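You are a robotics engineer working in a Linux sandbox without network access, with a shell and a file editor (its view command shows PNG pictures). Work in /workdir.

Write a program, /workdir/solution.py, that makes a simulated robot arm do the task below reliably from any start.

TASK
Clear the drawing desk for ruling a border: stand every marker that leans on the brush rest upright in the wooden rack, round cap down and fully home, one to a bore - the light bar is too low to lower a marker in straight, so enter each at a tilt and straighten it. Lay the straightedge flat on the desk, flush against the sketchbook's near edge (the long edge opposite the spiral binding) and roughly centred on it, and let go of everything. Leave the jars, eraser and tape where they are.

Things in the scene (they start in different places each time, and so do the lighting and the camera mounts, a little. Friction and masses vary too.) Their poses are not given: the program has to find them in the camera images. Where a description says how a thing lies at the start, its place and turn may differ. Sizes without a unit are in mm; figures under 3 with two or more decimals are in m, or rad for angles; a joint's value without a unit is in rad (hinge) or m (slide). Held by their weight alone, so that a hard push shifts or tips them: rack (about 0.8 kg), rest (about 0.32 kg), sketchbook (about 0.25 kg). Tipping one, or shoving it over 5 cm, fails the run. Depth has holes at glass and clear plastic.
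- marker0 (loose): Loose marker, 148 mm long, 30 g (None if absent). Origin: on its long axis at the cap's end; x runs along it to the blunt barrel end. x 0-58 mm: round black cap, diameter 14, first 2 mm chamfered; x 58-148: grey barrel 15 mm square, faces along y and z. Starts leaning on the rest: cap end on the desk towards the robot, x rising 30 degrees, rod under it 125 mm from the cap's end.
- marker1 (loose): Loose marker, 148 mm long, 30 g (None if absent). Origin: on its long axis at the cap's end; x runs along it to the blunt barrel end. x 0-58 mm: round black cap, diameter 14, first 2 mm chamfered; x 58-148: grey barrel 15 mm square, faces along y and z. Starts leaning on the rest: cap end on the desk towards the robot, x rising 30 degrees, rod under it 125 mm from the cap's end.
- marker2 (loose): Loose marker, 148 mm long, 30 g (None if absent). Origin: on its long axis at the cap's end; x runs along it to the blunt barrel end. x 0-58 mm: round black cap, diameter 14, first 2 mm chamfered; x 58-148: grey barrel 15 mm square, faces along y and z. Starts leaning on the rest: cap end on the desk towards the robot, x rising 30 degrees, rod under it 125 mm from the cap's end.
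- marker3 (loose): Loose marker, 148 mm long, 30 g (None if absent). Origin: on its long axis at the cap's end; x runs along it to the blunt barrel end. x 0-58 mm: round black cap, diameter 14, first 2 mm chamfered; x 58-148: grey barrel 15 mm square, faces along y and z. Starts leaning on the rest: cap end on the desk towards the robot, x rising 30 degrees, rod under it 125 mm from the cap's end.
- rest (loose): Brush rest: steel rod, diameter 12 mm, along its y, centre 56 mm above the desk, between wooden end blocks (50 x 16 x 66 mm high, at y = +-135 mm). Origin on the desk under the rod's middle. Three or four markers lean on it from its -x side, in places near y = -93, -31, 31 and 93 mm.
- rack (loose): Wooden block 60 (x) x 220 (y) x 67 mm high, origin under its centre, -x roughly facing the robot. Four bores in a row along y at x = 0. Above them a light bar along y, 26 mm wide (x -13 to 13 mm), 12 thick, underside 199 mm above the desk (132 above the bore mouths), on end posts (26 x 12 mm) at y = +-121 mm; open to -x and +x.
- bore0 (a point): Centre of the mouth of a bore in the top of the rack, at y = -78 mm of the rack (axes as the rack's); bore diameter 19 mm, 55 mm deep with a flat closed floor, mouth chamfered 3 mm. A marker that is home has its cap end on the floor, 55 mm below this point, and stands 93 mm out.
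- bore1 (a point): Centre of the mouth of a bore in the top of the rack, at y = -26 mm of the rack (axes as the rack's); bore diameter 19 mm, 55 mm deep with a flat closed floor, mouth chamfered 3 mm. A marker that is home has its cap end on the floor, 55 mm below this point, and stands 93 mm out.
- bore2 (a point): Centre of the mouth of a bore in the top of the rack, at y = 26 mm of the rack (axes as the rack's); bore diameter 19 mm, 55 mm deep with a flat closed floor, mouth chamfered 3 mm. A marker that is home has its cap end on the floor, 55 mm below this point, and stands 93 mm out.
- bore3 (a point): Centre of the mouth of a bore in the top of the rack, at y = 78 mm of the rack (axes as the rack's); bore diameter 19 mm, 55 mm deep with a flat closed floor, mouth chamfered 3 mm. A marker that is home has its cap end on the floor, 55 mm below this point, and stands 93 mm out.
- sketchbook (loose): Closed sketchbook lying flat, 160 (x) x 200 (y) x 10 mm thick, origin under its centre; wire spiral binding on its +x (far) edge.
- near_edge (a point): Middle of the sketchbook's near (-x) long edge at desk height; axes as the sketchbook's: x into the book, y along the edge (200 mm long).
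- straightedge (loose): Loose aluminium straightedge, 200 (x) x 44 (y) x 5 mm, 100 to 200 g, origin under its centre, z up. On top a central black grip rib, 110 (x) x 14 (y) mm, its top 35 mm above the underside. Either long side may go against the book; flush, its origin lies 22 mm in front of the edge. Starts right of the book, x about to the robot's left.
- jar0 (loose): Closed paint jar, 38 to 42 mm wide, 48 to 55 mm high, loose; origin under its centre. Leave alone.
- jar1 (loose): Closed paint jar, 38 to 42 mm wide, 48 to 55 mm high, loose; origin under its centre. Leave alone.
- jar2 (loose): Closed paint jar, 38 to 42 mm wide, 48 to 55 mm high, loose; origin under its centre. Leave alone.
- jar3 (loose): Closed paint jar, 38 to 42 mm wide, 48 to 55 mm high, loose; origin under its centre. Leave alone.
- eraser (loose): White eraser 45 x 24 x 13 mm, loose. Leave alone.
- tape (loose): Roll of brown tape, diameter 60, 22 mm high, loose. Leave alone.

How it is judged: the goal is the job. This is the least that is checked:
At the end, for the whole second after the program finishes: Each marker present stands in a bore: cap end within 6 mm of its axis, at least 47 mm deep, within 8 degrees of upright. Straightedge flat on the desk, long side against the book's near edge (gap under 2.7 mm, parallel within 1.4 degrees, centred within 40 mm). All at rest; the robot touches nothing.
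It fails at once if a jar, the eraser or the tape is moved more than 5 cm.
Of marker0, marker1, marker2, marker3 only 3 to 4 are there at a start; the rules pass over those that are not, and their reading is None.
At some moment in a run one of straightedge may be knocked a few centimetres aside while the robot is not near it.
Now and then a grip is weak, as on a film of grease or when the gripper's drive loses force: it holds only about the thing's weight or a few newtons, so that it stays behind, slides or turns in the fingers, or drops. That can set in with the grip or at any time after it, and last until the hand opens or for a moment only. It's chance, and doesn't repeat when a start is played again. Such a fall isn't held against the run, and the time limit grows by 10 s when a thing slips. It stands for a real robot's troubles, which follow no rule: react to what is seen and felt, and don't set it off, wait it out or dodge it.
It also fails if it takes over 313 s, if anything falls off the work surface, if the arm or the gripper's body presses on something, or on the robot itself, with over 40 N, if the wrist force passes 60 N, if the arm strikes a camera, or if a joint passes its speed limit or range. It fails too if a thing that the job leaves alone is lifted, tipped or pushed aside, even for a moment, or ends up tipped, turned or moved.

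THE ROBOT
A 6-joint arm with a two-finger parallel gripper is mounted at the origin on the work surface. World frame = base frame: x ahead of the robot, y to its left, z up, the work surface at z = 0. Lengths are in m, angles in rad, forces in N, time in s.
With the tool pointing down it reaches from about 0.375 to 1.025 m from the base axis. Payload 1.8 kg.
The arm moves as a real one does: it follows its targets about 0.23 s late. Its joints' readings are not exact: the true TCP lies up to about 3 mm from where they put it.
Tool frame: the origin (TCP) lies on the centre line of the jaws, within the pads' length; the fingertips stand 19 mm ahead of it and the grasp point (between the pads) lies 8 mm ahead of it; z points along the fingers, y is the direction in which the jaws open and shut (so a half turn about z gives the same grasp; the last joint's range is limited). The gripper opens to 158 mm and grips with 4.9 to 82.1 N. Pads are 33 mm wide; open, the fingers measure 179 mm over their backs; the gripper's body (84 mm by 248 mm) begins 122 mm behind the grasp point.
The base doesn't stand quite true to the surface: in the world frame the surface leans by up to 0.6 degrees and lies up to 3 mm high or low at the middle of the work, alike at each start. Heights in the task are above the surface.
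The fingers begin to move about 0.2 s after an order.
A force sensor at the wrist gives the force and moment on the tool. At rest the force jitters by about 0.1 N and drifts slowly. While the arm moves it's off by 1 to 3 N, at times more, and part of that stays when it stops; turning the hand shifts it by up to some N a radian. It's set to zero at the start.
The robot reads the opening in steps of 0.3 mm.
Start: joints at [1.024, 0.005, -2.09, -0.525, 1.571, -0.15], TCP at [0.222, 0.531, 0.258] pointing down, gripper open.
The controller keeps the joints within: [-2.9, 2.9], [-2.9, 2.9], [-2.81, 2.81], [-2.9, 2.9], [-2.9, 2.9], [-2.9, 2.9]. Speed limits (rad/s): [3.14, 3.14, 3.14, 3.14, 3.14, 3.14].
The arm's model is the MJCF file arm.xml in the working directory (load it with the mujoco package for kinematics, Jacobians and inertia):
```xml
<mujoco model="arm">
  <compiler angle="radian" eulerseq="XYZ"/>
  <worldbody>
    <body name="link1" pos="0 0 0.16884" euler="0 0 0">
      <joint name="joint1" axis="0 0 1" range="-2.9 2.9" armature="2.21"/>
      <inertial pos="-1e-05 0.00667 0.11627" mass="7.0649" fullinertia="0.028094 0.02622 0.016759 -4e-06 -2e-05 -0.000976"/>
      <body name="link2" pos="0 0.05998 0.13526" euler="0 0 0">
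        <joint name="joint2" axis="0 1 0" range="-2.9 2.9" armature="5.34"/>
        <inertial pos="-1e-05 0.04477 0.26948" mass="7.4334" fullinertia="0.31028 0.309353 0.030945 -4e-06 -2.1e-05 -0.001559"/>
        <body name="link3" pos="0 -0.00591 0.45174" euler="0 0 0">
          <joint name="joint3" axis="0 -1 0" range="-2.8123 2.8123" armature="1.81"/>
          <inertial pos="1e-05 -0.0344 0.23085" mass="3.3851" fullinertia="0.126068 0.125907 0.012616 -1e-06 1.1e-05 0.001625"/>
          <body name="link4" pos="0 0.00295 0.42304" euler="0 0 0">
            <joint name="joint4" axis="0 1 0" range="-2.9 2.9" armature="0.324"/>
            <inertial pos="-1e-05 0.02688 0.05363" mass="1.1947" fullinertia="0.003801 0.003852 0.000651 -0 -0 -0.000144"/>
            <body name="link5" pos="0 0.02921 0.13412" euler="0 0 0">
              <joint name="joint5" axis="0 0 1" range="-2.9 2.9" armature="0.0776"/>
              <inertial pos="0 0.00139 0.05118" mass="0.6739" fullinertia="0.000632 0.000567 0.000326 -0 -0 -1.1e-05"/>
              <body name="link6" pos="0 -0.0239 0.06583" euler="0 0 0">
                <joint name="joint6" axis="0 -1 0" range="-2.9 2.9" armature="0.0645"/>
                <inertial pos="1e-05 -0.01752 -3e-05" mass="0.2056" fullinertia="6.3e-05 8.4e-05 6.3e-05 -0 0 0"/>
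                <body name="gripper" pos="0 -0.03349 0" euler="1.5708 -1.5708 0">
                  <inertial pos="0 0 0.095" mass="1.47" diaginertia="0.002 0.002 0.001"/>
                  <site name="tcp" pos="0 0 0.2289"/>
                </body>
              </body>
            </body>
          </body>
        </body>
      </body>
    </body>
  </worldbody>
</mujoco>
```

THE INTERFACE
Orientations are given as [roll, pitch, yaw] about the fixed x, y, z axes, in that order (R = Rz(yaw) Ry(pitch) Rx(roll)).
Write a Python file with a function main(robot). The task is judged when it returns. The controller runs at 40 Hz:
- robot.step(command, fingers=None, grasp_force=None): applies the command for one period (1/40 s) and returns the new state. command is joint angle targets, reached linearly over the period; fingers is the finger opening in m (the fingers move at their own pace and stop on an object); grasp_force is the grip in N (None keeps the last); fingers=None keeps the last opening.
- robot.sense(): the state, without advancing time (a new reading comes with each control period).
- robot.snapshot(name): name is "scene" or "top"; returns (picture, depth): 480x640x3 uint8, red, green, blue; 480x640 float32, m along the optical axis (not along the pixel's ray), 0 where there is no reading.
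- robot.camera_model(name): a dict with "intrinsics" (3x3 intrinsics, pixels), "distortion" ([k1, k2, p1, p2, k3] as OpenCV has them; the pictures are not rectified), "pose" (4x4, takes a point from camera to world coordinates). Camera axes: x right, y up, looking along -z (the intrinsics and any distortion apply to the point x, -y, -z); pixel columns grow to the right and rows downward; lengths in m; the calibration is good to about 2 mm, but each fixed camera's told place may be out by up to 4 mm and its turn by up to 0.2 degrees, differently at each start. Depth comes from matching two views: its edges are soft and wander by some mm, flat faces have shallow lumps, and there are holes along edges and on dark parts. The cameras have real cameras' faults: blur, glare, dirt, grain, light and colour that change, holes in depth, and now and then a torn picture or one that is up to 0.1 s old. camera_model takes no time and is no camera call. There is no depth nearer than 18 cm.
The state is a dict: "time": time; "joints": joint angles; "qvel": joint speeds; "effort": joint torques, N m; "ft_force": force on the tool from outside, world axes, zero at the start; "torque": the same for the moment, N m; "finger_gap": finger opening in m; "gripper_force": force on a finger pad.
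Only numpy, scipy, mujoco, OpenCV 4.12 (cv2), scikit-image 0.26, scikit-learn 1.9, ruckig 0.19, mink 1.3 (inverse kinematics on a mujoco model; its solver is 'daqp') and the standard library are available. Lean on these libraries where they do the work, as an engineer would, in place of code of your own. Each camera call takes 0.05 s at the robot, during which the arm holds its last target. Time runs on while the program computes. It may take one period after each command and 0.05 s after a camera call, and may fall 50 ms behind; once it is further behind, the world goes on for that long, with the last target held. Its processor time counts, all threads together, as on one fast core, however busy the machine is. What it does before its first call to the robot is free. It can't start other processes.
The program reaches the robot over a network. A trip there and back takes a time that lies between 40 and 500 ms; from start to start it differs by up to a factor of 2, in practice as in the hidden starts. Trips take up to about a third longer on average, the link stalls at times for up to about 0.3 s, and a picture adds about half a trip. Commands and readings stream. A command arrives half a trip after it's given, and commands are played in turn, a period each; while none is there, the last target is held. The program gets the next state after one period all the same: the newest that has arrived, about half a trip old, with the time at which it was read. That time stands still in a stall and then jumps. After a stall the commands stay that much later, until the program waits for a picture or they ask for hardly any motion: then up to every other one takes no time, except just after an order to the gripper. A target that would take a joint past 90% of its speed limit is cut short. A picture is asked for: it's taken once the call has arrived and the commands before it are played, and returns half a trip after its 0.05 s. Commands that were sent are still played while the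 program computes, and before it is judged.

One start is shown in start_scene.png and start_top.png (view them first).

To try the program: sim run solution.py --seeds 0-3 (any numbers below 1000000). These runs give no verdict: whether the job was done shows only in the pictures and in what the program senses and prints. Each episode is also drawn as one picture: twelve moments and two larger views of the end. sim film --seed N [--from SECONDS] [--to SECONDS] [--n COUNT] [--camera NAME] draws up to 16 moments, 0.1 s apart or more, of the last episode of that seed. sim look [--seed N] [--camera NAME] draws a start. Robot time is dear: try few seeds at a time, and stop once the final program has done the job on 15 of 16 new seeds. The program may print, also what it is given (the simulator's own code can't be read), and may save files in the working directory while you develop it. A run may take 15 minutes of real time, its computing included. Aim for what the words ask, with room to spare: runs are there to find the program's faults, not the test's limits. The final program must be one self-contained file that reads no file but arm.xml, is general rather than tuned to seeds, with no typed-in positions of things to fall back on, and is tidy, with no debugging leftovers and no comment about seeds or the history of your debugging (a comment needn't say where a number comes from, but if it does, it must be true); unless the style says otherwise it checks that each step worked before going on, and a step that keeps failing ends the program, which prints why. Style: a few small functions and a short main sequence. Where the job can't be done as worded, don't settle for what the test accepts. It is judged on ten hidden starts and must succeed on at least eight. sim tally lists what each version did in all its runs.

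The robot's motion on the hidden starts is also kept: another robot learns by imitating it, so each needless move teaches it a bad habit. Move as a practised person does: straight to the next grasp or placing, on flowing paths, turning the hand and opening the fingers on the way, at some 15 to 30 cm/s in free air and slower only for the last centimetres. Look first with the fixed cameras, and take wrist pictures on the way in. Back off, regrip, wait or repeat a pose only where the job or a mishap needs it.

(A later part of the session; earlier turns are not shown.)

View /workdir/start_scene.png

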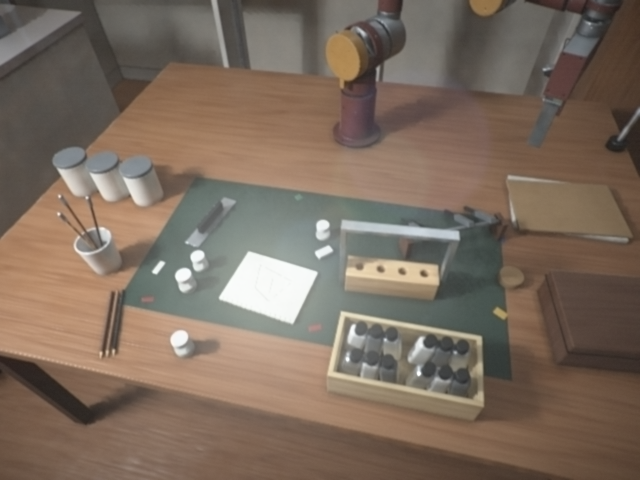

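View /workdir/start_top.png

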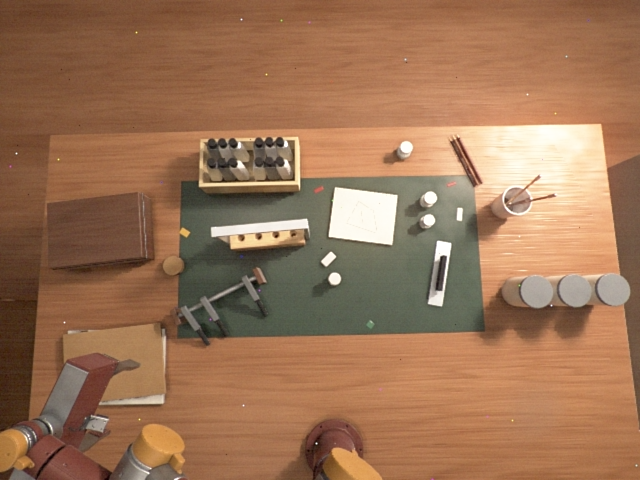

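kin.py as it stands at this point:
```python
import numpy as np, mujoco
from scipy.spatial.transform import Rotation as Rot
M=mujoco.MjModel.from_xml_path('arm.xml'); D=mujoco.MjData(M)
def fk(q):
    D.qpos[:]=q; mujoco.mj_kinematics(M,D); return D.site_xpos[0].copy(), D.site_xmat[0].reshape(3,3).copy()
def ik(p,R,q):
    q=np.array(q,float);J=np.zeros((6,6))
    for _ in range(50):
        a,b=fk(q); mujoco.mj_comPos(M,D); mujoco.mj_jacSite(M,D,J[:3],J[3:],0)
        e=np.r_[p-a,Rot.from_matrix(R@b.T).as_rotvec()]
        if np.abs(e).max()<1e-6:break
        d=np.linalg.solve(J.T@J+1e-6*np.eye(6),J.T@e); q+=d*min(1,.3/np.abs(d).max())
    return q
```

```bash
cd /workdir; cat > util.py <<'E'
import pickle,glob,cv2,numpy as np
from kin import *
np.set_printoptions(precision=4,suppress=True,linewidth=170)
def cloud(m,z):
    K=m['intrinsics'];T=m['pose']
    u,v=np.meshgrid(np.arange(640.),np.arange(480.))
    p=cv2.undistortPoints(np.stack([u,v],-1).reshape(-1,1,2),K,m['distortion']).reshape(480,640,2)
    P=np.stack([p[...,0]*z,-p[...,1]*z,-z],-1)@T[:3,:3].T+T[:3,3];P[z==0]=np.nan
    return P
def hcol(h,lo=-.01,hi=.09):
    c=cv2.applyColorMap(np.clip((np.nan_to_num(h)-lo)/(hi-lo)*255,0,255).astype(np.uint8),cv2.COLORMAP_TURBO);c[np.isnan(h)]=0;return c
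E
cat > a1.py <<'E'
from util import *
log,shots,mt,ms=pickle.load(open('data/probe.pkl','rb'))
ims=[]
for i in (0,2,3,5):
    s,t,sc=shots[i];p,R=fk(s['joints'])
    im=np.full((900,480,3),255,np.uint8)
    for g in range(-10,30):
        for ax in (0,1):
            cv2.line(im,(0,40+ax*450+g*20),(480,40+ax*450+g*20),(220,220,220))
    for g in range(-12,12): cv2.line(im,(240+g*20,0),(240+g*20,900),(220,220,220) if g else (0,0,0))
    for m,z,c in((mt,t[0][1],(255,0,0)),(ms,sc[0][1],(0,0,255))):
        P=cloud(m,z).reshape(-1,3);P=P[P[:,2]>.22];L=(P-p)@R*1000
        L=L[(np.abs(L[:,:2]).max(1)<230)&(L[:,2]>-390)&(L[:,2]<35)]
        for ax in (0,1): im[(40+ax*450-L[:,2]).astype(int),(240+L[:,1-ax]).astype(int)]=c
    ims.append(im)
cv2.imwrite('pics/g.png',np.hstack(ims))
for i,(c,s) in enumerate(log):
    if i%8==0 and (i<330 or i>440): print(i,round(s['time'],3),(fk(s['joints'])[0]-fk(c)[0])*1000,s['ft_force'],s['torque'],round(s['finger_gap'],4))
fs=sorted(glob.glob('data/g_*'));o=[]
for f in fs:
    d=pickle.load(open(f,'rb'));r=[]
    for n in('top','scene'):
        P=cloud(d[n+'_m'],d[n][0][1]);P2=cloud(d[n+'_m'],d[n][3][1])
        k=(P[...,0]>.15)&(P[...,0]<.85)&(abs(P[...,1])<.55)&(abs(P[...,2])<.03);Q=P[k];A=np.c_[Q[:,0]-.6,Q[:,1],np.ones(len(Q))];w=np.ones(len(Q),bool)
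        for t in(.02,.008,.005,.005):c=np.linalg.lstsq(A[w],Q[w,2],rcond=None)[0];w=abs(A@c-Q[:,2])<t
        r+=list(c*1000)+[np.std((A@c-Q[:,2])[w])*1000,np.nanstd(np.clip(cv2.blur((P-P2)[...,2],(5,5))[k],-.01,.01))*1000]
        if n=='top':o.append(cv2.resize(hcol(P[...,2]-(c[0]*(P[...,0]-.6)+c[1]*P[...,1]+c[2]))[130:350,150:510],None,fx=1.35,fy=1.35))
    print(np.round(r,1))
cv2.imwrite('pics/all.png',np.vstack([np.hstack(o[i:i+4]) for i in range(0,16,4)]))
o=[pickle.load(open(f,'rb'))['scene'][0][0][150:390,150:530,::-1] for f in fs]
cv2.imwrite('pics/alls.png',cv2.resize(np.vstack([np.hstack(o[i:i+4]) for i in range(0,16,4)]),None,fx=1.28,fy=1.28,interpolation=cv2.INTER_CUBIC))
E
python a1.py
```

View /workdir/pics/g.png

View /workdir/pics/all.png

View /workdir/pics/alls.png

View /workdir/pics/film_17_0.png

```text
0 0.0 [0. 0. 0.] [0. 0. 0.] [-0.0001 -0.0009  0.0005] 0.1578
8 0.192 [-1.968  -0.4772 -0.2045] [ 0.1257 -0.1203 -0.0157] [-0.024  -0.0258 -0.0081] 0.1578
16 0.392 [-14.8429  -2.7491  -1.5306] [-0.2771 -0.4562 -0.1164] [-0.0274 -0.0067  0.0107] 0.1578
24 0.592 [-37.3662  -4.176   -2.2636] [-1.2223  0.2416 -1.029 ] [-0.0431  0.0806 -0.0185] 0.1578
32 0.792 [-64.2886  -2.0197  -7.7066] [-0.9894  0.3885 -1.0531] [-0.1045  0.1364  0.0031] 0.1578
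40 0.992 [-91.1477   9.2699 -16.4949] [-0.5485  0.5674 -0.7503] [-0.1635  0.1931  0.0102] 0.1578
48 1.192 [-109.9536   31.7814  -28.1233] [-0.1427  0.3607 -0.4717] [-0.2751  0.3148  0.028 ] 0.1578
56 1.392 [-113.5485   62.0896  -40.2925] [ 0.0128  1.3112 -0.6805] [-0.3997  0.4717  0.0255] 0.1578
64 1.592 [-99.1228  91.5129 -49.6454] [0.1389 1.2231 0.3975] [-0.4992  0.6796  0.0175] 0.1578
72 1.792 [-70.7829 110.1188 -53.3408] [-0.0319  0.4403 -0.4628] [-0.5403  0.9167  0.0088] 0.1578
80 1.992 [-38.142  112.0812 -50.2943] [ 1.0858 -0.1049  0.3816] [-0.5307  1.167  -0.0311] 0.1578
88 2.192 [-11.2635  98.2366 -41.615 ] [ 0.1421 -0.8729  0.2934] [-0.4377  1.3516 -0.0599] 0.1578
96 2.392 [  4.1809  74.3851 -29.7935] [ 0.0316 -1.6567 -0.0218] [-0.3257  1.5178 -0.0604] 0.1578
104 2.592 [  8.4798  47.5609 -17.3942] [-0.4832 -1.2828  0.4671] [-0.2046  1.5898 -0.0697] 0.1578
112 2.792 [ 6.0603 23.5888 -6.5948] [ 0.0966 -0.9023  0.0638] [-0.1248  1.6258 -0.0678] 0.1578
120 2.992 [ 2.2954  7.5152 -0.5528] [-0.2315 -1.255   0.2987] [-0.0854  1.6645 -0.049 ] 0.1578
128 3.192 [0.5263 1.8057 0.2722] [ 0.104  -1.0946  0.2405] [-0.0604  1.6617 -0.028 ] 0.1578
136 3.392 [0.0933 0.5692 0.2112] [ 0.0075 -0.7697  0.5326] [-0.0493  1.6608 -0.0148] 0.1578
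144 3.592 [0.0112 0.2277 0.1   ] [-0.198  -0.5136  0.4014] [-0.0557  1.6562 -0.0135] 0.1578
152 3.792 [-0.004   0.0762  0.0381] [-0.079  -0.6445  0.4325] [-0.0498  1.6535 -0.0222] 0.1578
160 3.992 [-0.0006  0.013   0.0205] [-0.0837 -0.4794  0.3908] [-0.0498  1.6485 -0.0276] 0.1578
168 4.192 [-0.0026 -0.0003  0.0127] [-0.2989 -0.6779  0.3997] [-0.051   1.645  -0.0114] 0.1578
176 4.992 [ 0.001  -0.0047  0.0036] [-0.0851 -0.7682  0.4511] [-0.0396  1.6768 -0.008 ] 0.1578
184 5.192 [ 0.0014 -0.0149  0.0041] [-0.1348 -0.667   0.3881] [-0.0454  1.6562 -0.0081] 0.137
192 5.392 [ 0.0007 -0.0073  0.0037] [-0.2336 -0.6681  0.4168] [-0.0529  1.6673 -0.013 ] 0.0784
200 5.592 [-0.0057 -0.0013 -0.0089] [-0.3571 -0.619   0.3149] [-0.0422  1.6617 -0.0055] 0.0457
208 5.792 [-0.0004 -0.0054  0.0081] [-0.1069 -0.7829  0.5484] [-0.065   1.6572 -0.0059] 0.045
216 5.992 [ 0.0021 -0.0105  0.0008] [-0.1431 -0.4414  0.2249] [-0.052   1.6765 -0.0077] 0.045
224 6.192 [ 0.0018  0.0032 -0.0007] [-0.1887 -0.6454  0.1964] [-0.0622  1.66   -0.01  ] 0.045
232 6.392 [-0.0092 -0.003   0.0092] [-0.1509 -0.7601  0.4462] [-0.062   1.6572 -0.0122] 0.045
240 7.192 [ 0.0006 -0.014   0.011 ] [-0.0616 -0.6237  0.4868] [-0.0427  1.654   0.0005] 0.045
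248 7.392 [-0.0004  0.0031  0.0034] [-0.1682 -0.639   0.4473] [-0.0569  1.6673 -0.0123] 0.045
256 7.592 [-0.0021 -0.0024  0.0057] [-0.1317 -0.612   0.3971] [-0.0538  1.665  -0.005 ] 0.0182
264 7.792 [ 0.0025  0.0033 -0.001 ] [-0.1024 -0.59    0.2618] [-0.0599  1.6665 -0.01  ] 0.0152
272 7.992 [ 0.0012 -0.0003  0.0056] [-0.1266 -0.6939  0.3438] [-0.0452  1.6586 -0.0206] 0.0149
280 8.192 [ 0.0042 -0.0012 -0.0058] [-0.0681 -0.5629  0.5402] [-0.0489  1.652  -0.019 ] 0.0149
288 8.392 [-0.0019 -0.0063  0.0044] [-0.1838 -0.7099  0.4066] [-0.0646  1.6726 -0.0028] 0.0149
296 8.592 [-0.0005  0.0007 -0.0027] [-0.126  -0.5765  0.3979] [-0.0565  1.6578 -0.0066] 0.0149
304 8.792 [-0.0009 -0.0053  0.0009] [-0.0755 -0.6058  0.3728] [-0.0567  1.6591 -0.0024] 0.0149
312 9.633 [ 0.003  -0.0031 -0.0162] [-0.0896 -0.5254  0.3444] [-0.0648  1.6712 -0.0146] 0.0149
320 9.833 [ 0.0011 -0.0082 -0.0046] [-0.1735 -0.6899  0.4999] [-0.0597  1.6555 -0.0204] 0.0149
328 10.033 [-0.0015 -0.0092 -0.0141] [-0.1717 -0.4104  0.1419] [-0.049   1.6795 -0.0143] 0.0149
448 13.633 [-0.6013 -0.0291  1.1664] [ 0.1622 -1.4635 -0.1815] [-0.0675  1.6815 -0.0478] 0.0149
456 13.833 [-3.847  -0.1531  7.9884] [-0.2303 -1.6524 -0.18  ] [-0.0661  1.6792 -0.0404] 0.0149
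464 14.033 [-6.5669 -0.3943 14.9527] [-0.3951 -1.484  -0.1664] [-0.0683  1.6883 -0.0668] 0.0149
472 14.233 [-7.5508 -0.6008 26.8177] [-0.6789 -1.4783  0.1286] [-0.0629  1.625  -0.0465] 0.0149
480 14.433 [-3.9778 -1.1046 35.8573] [-0.1734 -1.4627 -0.584 ] [-0.0664  1.5857 -0.0622] 0.0149
488 14.633 [ 2.3791 -0.8234 39.0434] [ 0.2452 -1.665  -0.0233] [-0.0662  1.5374 -0.0358] 0.0149
496 14.833 [ 7.6757 -0.6637 35.0082] [-0.333  -1.0578 -0.1244] [-0.0648  1.434  -0.0341] 0.0149
504 15.033 [ 8.7861 -0.6273 24.9009] [ 0.2054 -1.3994  0.2484] [-0.0885  1.3332 -0.0209] 0.0149
512 15.233 [ 5.7257 -0.7044 12.149 ] [ 0.777  -0.6736 -0.2558] [-0.0655  1.2727 -0.0234] 0.0149
520 15.433 [ 1.7079 -0.8416  1.7769] [ 0.5154 -0.8502 -0.0912] [-0.0635  1.2402 -0.0184] 0.0149
528 15.633 [-0.0115 -0.4734 -1.4424] [ 0.8098 -0.7696  0.1704] [-0.0603  1.1811 -0.0134] 0.0149
536 15.833 [-0.5008 -0.2141 -1.2039] [ 0.6308 -0.4667  0.2169] [-0.0598  1.1854 -0.0093] 0.0149
544 16.033 [-0.62   -0.1237 -1.0051] [ 0.5835 -0.5415  0.2244] [-0.0605  1.1885 -0.0034] 0.0149
552 16.233 [-0.6576 -0.0672 -0.9754] [ 0.513  -0.3833  0.1038] [-0.048   1.1908 -0.0051] 0.0149
560 16.4 [-0.6613 -0.0441 -0.9762] [ 0.3246 -0.5333  0.08  ] [-0.058   1.2011 -0.0041] 0.0149
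568 16.633 [-0.6605 -0.0296 -0.9686] [ 0.3201 -0.5826  0.0804] [-0.0376  1.2024 -0.0061] 0.0149
576 17.425 [-0.013  -0.0265  0.076 ] [ 0.4481 -0.6761  0.0364] [-0.0623  1.1822 -0.0027] 0.0149
584 17.625 [-0.0632 -0.0101  1.2461] [ 0.4515 -0.7288 -0.0143] [-0.0777  1.1969 -0.0236] 0.0149
592 17.825 [-0.1725 -0.0175  4.0964] [ 0.5663 -0.7517  0.0022] [-0.0631  1.188  -0.005 ] 0.0149
600 18.025 [ 0.2043 -0.0561  8.0382] [ 0.4489 -0.8164  0.3689] [-0.0686  1.187  -0.0259] 0.0149
608 18.225 [ 1.3882 -0.0056 10.3183] [ 0.3615 -1.1747  0.5447] [-0.0667  1.1547 -0.0097] 0.0149
616 18.425 [0.5465 0.0382 8.7967] [ 0.0936 -0.6422  0.5865] [-0.056   1.1936 -0.0148] 0.0149
624 18.625 [ 0.3532 -0.0114  7.64  ] [ 0.0717 -0.304  -0.2315] [-0.0513  1.2056 -0.0055] 0.0149
632 18.825 [ 0.3004 -0.0055  5.7918] [ 0.2668 -0.3015  0.0885] [-0.0663  1.1932  0.0046] 0.0149
640 19.025 [0.2171 0.0013 3.451 ] [ 0.4869 -0.9885  0.0067] [-0.0629  1.1934 -0.0176] 0.0149
648 19.225 [ 0.108  -0.0167  1.3318] [ 0.4588 -0.5597  0.3748] [-0.0628  1.1969 -0.0139] 0.0149
656 19.425 [ 0.0475 -0.0161  0.357 ] [ 0.3433 -0.5762  0.0447] [-0.0598  1.1967 -0.0204] 0.0149
664 19.625 [ 0.0332 -0.0046  0.1622] [ 0.5105 -0.4995  0.0727] [-0.0515  1.1907 -0.0116] 0.0149
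672 19.825 [ 0.0148 -0.0185  0.0733] [ 0.3315 -0.547   0.1728] [-0.0635  1.2032  0.0071] 0.0149
680 20.025 [ 0.0084 -0.0082  0.0194] [ 0.3528 -0.4943  0.2955] [-0.064   1.1908 -0.0079] 0.0149
688 20.225 [ 0.0074 -0.0078  0.0077] [ 0.3757 -0.4794  0.1787] [-0.0558  1.1869 -0.006 ] 0.0149
696 20.425 [ 0.0069 -0.0159  0.0164] [ 0.4241 -0.6654  0.0146] [-0.0602  1.1814 -0.007 ] 0.0149
[-7.3  0.5 -0.9  2.3  nan -6.8  1.1 -8.5  2.1  nan]
[-5.1  2.7  1.2  2.3  nan -8.3  6.6 -1.8  2.1  nan]
[ -7.4   3.6   0.8   2.3   nan -11.8   4.6  -1.8   2.2   nan]
[-9.2  6.4 -7.5  2.3  nan -7.6  4.2 -4.4  2.1  nan]
[ -7.2   3.2  -1.4   2.3   nan -10.1   1.6  -0.3   2.1   nan]
[ -5.7   1.7  -4.4   2.3   nan -11.5   2.9  -0.6   2.1   nan]
[-6.9 -0.6 -0.6  2.3  nan -6.6  2.1 -1.4  2.1  nan]
[-9.4  2.6 -4.   2.3  nan -9.6  3.3 -1.9  2.1  nan]
[-7.5  2.7 -6.   2.3  nan -7.5  5.5 -5.2  2.1  nan]
[-8.8  3.2 -3.1  2.3  nan -6.8 -0.1 -8.7  2.1  nan]
[-8.8  4.7 -2.8  2.3  nan -6.4  3.2 -0.3  2.1  nan]
[ -9.7   1.8  -3.1   2.3   nan -10.8   2.8  -2.3   2.1   nan]
[-9.1  4.3 -1.3  2.3  nan -7.1  5.5 -4.9  2.1  nan]
[-7.2  4.9 -0.7  2.3  nan -5.5  0.7 -4.3  2.2  nan]
[-8.1  1.4 -7.6  2.3  nan -8.   5.6 -5.5  2.1  nan]
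[-6.4  2.1 -0.3  2.3  nan -6.8  1.7 -4.1  2.2  nan]
numpy/lib/_nanfunctions_impl.py:2015: RuntimeWarning: Degrees of freedom <= 0 for slice.
  var = nanvar(a, axis=axis, dtype=dtype, out=out, ddof=ddof,
```

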